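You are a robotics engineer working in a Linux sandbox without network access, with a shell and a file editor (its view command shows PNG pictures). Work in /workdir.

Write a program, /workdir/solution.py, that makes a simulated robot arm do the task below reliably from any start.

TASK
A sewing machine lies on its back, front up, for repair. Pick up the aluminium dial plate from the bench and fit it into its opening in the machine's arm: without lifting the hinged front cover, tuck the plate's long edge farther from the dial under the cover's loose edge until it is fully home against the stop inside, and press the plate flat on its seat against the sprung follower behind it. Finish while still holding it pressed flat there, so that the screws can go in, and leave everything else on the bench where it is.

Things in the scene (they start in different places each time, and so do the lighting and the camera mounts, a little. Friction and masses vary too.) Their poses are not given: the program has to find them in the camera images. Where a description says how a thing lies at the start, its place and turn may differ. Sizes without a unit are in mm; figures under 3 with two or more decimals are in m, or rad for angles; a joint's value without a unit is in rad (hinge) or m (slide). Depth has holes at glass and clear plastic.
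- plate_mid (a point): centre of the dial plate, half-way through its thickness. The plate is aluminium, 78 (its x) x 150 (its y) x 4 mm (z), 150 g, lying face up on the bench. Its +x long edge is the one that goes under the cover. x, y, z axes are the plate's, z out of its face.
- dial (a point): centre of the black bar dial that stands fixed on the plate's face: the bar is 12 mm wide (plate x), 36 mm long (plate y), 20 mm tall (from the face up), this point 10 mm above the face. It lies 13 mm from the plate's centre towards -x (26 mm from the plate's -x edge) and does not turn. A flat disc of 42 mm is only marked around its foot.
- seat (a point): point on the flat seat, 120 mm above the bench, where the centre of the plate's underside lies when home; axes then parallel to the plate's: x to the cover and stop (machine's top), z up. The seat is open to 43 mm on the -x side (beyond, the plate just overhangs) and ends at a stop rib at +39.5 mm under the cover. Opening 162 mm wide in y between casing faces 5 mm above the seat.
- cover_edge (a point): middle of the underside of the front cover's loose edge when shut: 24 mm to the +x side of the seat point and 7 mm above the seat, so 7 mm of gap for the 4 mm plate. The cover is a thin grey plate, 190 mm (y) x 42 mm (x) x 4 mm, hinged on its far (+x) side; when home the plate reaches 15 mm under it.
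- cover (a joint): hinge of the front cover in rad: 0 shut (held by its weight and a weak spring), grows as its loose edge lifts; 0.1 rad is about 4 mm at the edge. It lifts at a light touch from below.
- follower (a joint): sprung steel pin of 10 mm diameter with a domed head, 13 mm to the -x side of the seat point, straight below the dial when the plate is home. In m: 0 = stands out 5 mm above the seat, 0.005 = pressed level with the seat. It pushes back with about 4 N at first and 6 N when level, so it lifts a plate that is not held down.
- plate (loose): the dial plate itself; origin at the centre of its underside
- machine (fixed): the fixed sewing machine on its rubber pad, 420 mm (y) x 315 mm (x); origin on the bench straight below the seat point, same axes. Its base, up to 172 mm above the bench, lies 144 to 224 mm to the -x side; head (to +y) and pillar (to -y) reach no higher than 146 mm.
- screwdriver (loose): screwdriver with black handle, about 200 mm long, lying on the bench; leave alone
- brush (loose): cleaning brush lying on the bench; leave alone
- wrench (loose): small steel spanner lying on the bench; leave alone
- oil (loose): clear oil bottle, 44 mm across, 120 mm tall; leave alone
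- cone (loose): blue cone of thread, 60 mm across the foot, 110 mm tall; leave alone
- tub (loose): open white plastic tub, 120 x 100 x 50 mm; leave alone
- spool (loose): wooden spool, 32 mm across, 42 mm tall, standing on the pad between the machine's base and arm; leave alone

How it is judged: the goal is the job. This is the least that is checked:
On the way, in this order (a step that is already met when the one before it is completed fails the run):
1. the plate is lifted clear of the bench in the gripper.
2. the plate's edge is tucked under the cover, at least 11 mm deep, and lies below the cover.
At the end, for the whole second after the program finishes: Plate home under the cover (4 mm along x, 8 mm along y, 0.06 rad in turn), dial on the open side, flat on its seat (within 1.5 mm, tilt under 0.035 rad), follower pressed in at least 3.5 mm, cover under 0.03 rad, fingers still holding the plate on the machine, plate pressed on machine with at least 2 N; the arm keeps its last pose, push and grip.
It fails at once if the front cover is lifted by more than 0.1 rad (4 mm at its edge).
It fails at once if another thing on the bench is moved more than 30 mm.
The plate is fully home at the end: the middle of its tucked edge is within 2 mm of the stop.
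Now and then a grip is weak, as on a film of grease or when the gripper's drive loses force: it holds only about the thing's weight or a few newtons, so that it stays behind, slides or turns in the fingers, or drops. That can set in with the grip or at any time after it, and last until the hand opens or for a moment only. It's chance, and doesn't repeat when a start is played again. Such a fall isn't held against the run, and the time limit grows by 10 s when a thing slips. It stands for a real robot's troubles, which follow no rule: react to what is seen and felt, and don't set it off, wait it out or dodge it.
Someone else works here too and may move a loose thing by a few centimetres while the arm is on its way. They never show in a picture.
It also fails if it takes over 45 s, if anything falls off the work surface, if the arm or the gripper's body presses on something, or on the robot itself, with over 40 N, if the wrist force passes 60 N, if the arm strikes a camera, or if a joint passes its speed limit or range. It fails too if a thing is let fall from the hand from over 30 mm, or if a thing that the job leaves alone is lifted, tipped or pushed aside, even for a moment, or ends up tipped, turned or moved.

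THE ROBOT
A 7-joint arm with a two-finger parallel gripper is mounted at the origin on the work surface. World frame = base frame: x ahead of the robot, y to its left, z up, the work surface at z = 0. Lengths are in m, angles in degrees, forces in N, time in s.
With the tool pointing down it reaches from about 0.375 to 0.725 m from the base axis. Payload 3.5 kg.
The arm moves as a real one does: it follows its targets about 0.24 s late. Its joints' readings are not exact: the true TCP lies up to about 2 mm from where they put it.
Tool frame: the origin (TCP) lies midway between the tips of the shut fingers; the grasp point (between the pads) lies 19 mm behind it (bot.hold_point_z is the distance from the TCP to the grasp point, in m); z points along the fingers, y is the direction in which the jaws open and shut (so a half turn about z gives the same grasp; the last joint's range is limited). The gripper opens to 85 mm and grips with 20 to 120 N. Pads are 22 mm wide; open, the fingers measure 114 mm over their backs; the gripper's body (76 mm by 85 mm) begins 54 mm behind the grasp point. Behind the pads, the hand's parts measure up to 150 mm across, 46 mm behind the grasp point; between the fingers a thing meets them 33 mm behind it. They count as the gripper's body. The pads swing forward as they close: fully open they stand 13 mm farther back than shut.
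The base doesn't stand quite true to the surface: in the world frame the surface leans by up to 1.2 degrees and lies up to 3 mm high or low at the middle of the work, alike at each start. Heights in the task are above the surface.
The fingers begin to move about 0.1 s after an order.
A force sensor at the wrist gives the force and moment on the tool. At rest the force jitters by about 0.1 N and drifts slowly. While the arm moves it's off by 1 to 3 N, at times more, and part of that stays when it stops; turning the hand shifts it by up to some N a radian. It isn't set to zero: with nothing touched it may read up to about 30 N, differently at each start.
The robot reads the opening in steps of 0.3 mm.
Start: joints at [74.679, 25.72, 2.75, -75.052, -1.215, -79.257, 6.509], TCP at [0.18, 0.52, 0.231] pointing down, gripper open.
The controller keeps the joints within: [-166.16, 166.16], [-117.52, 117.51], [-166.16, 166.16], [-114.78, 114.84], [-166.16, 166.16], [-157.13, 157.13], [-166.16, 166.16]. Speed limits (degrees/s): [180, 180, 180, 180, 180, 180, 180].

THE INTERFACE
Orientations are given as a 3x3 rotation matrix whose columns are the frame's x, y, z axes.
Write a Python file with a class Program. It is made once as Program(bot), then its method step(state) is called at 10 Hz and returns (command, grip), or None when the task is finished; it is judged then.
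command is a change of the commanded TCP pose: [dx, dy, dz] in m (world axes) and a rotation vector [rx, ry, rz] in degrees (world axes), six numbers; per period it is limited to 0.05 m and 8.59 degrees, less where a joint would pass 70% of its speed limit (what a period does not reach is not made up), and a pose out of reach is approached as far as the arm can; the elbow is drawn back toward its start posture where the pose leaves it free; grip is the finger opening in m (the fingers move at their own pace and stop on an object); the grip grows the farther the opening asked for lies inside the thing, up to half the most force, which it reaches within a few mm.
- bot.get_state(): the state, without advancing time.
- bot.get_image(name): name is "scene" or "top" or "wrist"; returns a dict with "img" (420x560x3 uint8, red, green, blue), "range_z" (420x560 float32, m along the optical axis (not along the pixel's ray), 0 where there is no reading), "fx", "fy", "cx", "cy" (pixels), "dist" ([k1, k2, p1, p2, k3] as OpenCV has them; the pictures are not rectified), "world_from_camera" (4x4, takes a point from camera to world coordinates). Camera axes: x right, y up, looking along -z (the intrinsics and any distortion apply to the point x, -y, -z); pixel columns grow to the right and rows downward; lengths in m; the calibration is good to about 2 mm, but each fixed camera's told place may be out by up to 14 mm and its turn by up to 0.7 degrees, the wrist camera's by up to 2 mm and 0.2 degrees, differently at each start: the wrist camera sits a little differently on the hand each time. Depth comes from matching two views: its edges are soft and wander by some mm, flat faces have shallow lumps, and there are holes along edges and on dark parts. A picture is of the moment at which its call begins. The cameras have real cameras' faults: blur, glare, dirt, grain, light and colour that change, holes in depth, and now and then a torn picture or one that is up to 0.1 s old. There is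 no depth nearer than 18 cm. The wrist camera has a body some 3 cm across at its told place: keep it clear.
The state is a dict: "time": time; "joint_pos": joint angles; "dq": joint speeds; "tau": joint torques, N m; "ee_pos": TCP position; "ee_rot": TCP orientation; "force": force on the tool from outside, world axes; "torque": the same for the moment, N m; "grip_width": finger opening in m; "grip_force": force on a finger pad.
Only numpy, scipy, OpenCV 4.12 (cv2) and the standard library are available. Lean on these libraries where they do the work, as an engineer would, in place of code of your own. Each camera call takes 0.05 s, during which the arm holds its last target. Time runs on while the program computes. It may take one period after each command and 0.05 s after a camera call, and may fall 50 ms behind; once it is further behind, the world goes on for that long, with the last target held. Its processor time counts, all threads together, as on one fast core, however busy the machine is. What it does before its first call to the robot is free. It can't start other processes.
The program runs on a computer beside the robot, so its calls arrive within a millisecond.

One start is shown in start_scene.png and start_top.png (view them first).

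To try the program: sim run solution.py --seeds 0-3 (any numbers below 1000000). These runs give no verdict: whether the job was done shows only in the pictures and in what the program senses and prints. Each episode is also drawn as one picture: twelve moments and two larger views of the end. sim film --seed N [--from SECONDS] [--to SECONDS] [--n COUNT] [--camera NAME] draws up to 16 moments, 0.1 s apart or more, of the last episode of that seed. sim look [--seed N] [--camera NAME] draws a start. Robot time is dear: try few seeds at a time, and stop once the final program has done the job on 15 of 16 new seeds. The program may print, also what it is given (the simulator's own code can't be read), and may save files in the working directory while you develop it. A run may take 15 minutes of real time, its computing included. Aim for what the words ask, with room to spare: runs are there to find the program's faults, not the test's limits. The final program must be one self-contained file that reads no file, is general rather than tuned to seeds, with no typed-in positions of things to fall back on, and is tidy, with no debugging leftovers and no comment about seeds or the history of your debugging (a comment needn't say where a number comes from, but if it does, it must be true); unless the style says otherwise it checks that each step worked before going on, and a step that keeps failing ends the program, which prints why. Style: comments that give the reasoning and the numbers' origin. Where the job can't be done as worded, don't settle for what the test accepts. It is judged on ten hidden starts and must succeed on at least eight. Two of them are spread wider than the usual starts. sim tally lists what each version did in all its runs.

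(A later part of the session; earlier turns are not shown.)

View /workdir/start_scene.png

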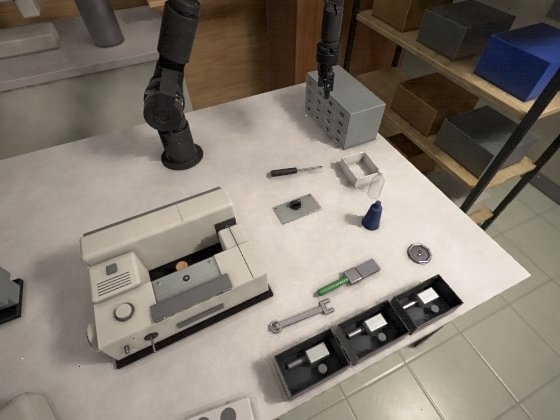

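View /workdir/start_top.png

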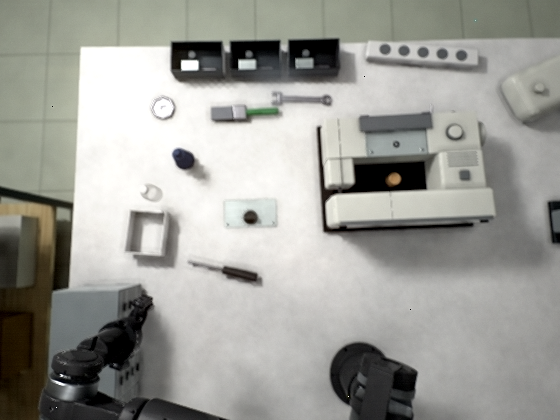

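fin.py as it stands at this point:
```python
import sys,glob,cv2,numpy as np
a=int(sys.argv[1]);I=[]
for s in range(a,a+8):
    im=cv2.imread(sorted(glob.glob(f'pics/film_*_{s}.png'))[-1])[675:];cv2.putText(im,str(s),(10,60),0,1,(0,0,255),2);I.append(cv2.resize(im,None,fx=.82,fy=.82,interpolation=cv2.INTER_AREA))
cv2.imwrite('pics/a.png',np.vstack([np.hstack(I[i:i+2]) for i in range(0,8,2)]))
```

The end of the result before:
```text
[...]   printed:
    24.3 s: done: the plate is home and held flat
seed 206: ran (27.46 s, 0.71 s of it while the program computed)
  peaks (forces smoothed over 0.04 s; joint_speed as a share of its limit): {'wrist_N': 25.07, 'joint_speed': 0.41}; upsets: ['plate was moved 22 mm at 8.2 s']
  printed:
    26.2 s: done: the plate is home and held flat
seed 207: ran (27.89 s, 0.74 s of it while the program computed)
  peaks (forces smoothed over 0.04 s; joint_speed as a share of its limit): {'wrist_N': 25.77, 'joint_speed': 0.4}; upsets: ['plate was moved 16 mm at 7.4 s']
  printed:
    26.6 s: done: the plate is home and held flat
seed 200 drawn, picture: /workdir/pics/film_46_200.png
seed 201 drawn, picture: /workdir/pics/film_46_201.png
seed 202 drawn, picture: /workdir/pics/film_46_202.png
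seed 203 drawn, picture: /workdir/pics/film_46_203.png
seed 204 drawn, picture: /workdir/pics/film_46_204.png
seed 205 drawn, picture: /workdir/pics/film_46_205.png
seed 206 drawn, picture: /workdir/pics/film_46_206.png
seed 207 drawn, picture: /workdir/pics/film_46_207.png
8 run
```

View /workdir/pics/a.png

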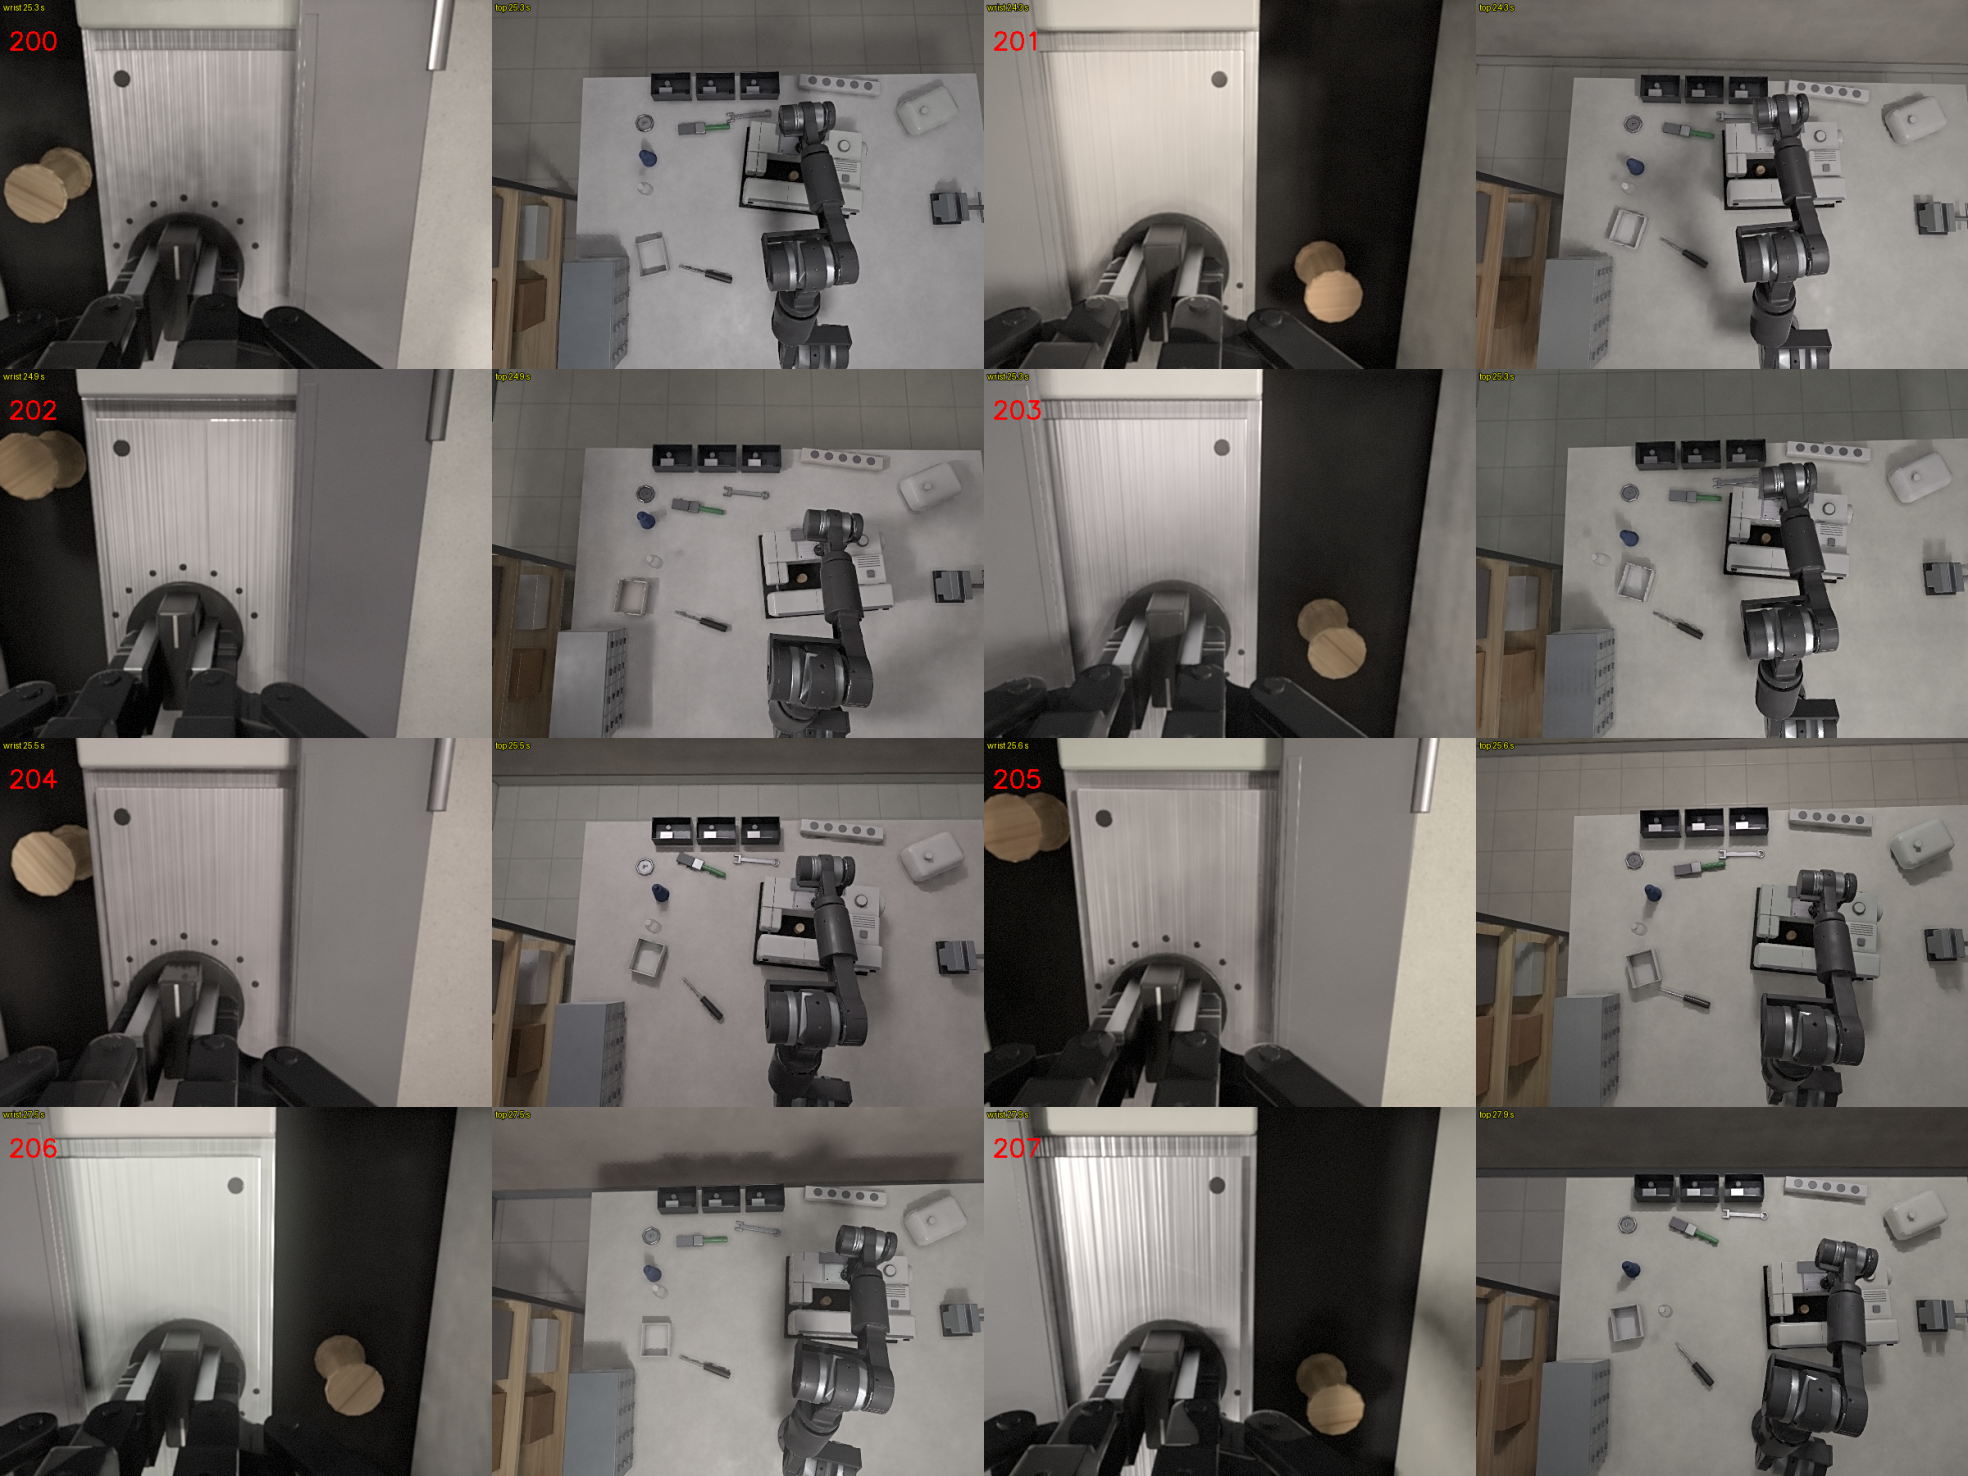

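```bash
cd /workdir; sim run solution.py --seeds 208-215 | grep -v drawn; python3 fin.py 208; cp $(sim film --seed 204 --from 19.6 --to 24.2 --n 12 --camera wrist | awk '{print $2}') pics/b.png; sim tally | tail -8
```

View /workdir/pics/a.png

View /workdir/pics/b.png

```text
seed 208: ran (24.17 s, 0.72 s of it while the program computed)
  peaks (forces smoothed over 0.04 s; joint_speed as a share of its limit): {'wrist_N': 26.36, 'joint_speed': 0.39}
  printed:
    22.9 s: done: the plate is home and held flat
seed 209: ran (25.68 s, 0.73 s of it while the program computed)
  peaks (forces smoothed over 0.04 s; joint_speed as a share of its limit): {'wrist_N': 26.73, 'joint_speed': 0.61}
  printed:
    24.4 s: done: the plate is home and held flat
seed 210: ran (26.78 s, 0.73 s of it while the program computed)
  peaks (forces smoothed over 0.04 s; joint_speed as a share of its limit): {'wrist_N': 26.71, 'joint_speed': 0.53}; upsets: ['plate was moved 23 mm at 7.7 s']
  printed:
    25.5 s: done: the plate is home and held flat
seed 211: ran (30.67 s, 0.72 s of it while the program computed)
  peaks (forces smoothed over 0.04 s; joint_speed as a share of its limit): {'wrist_N': 27.94, 'joint_speed': 0.4}; upsets: ['plate was moved 22 mm at 7.2 s']
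  printed:
    20.7 s: the grip has given way; gripping anew on the seat
    24.2 s: the grip has given way; gripping anew on the seat
    29.4 s: done: the plate is home and held flat
seed 212: ran (24.47 s, 0.72 s of it while the program computed)
  peaks (forces smoothed over 0.04 s; joint_speed as a share of its limit): {'wrist_N': 26.5, 'joint_speed': 0.32}
  printed:
    23.2 s: done: the plate is home and held flat
seed 213: ran (25.45 s, 0.7 s of it while the program computed)
  peaks (forces smoothed over 0.04 s; joint_speed as a share of its limit): {'wrist_N': 26.86, 'joint_speed': 0.27}
  printed:
    24.1 s: done: the plate is home and held flat
seed 214: ran (27.1 s, 0.75 s of it while the program computed)
  peaks (forces smoothed over 0.04 s; joint_speed as a share of its limit): {'wrist_N': 26.01, 'joint_speed': 0.42}; upsets: ['plate was moved 24 mm at 7.7 s']
  printed:
    25.8 s: done: the plate is home and held flat
seed 215: ran (27.18 s, 0.73 s of it while the program computed)
  peaks (forces smoothed over 0.04 s; joint_speed as a share of its limit): {'wrist_N': 24.89, 'joint_speed': 0.41}; upsets: ['plate was moved 25 mm at 7.6 s']
  printed:
    25.9 s: done: the plate is home and held flat
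8 run
version 10, t.py: 1 runs, on seeds 9; peak wrist force 23 N, highest fall 0 mm, largest shift of a thing to be left alone 0 mm
version 11, fF.py: 1 runs, on seeds 9; peak wrist force 4 N, highest fall 0 mm, largest shift of a thing to be left alone 0 mm
version 12, fA.py: 1 runs, on seeds 9; peak wrist force 27 N, highest fall 132 mm, largest shift of a thing to be left alone 0 mm
version 13, fC.py: 1 runs, on seeds 10; peak wrist force 28 N, highest fall 16 mm, largest shift of a thing to be left alone 0 mm
version 14, fD.py: 1 runs, on seeds 11; peak wrist force 31 N, highest fall 0 mm, largest shift of a thing to be left alone 0 mm
version 15, fG.py: 1 runs, on seeds 10; peak wrist force 28 N, highest fall 11 mm, largest shift of a thing to be left alone 0 mm
version 16, t.py: 8 runs, on seeds 100-107; peak wrist force 28 N, highest fall 0 mm, largest shift of a thing to be left alone 0 mm
version 17, solution.py as it stands: 16 runs, on seeds 200-215; peak wrist force 29 N, highest fall 1 mm, largest shift of a thing to be left alone 0 mm
```

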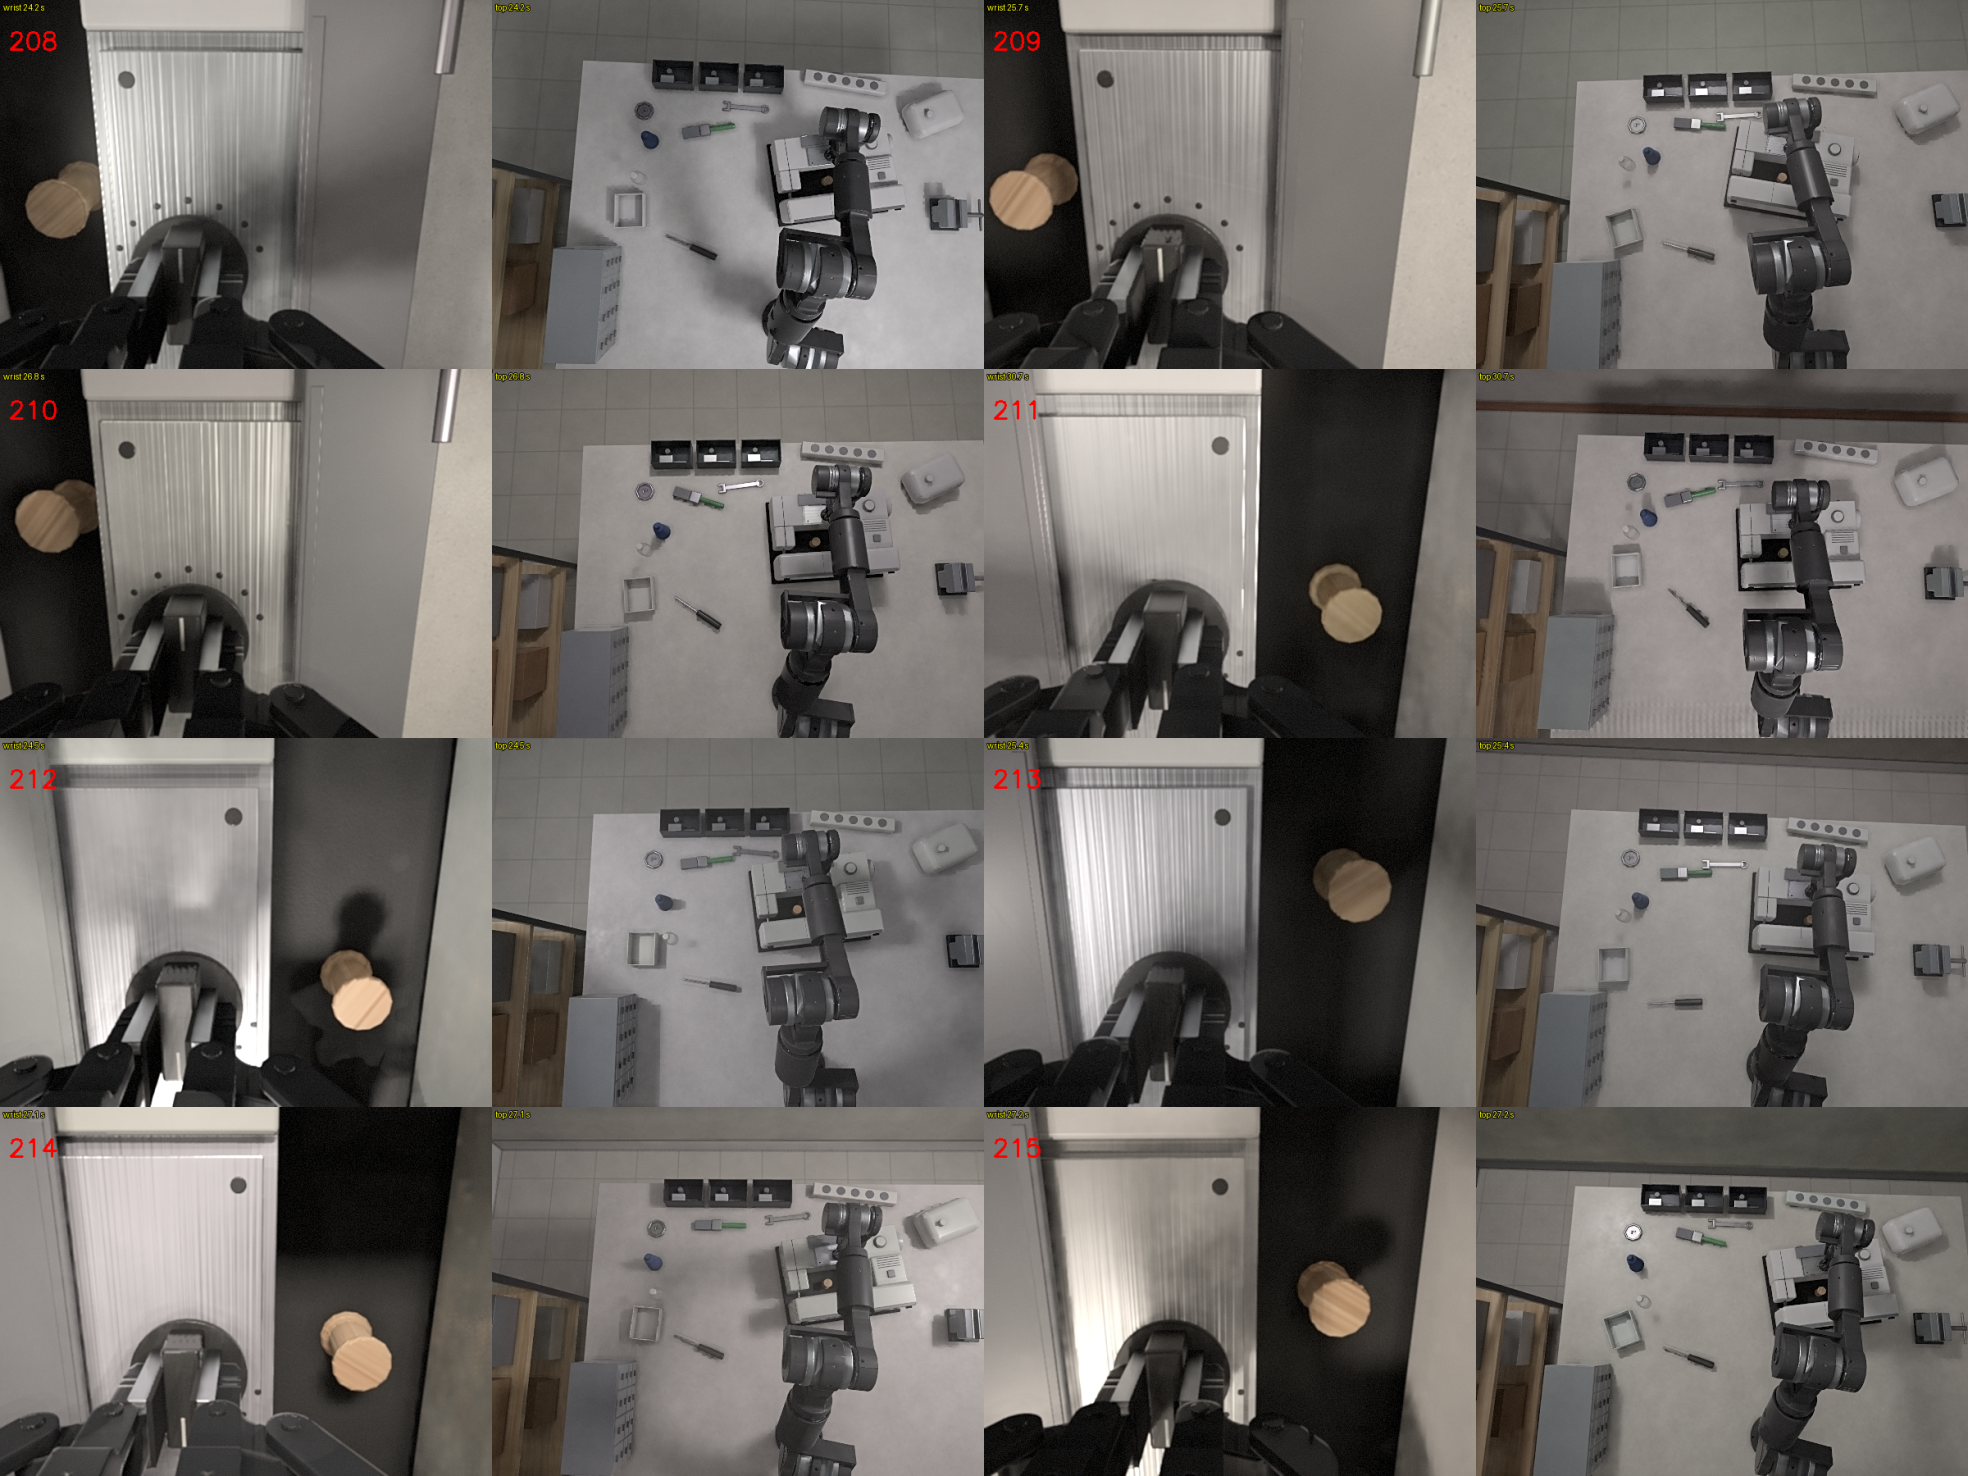

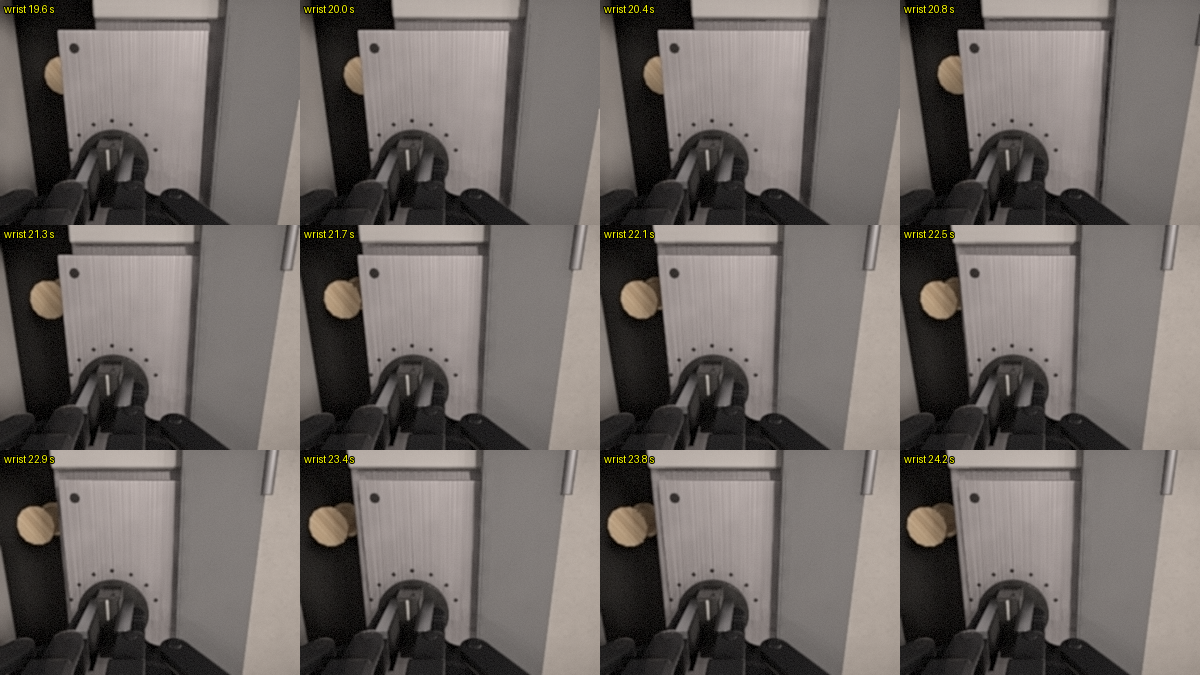

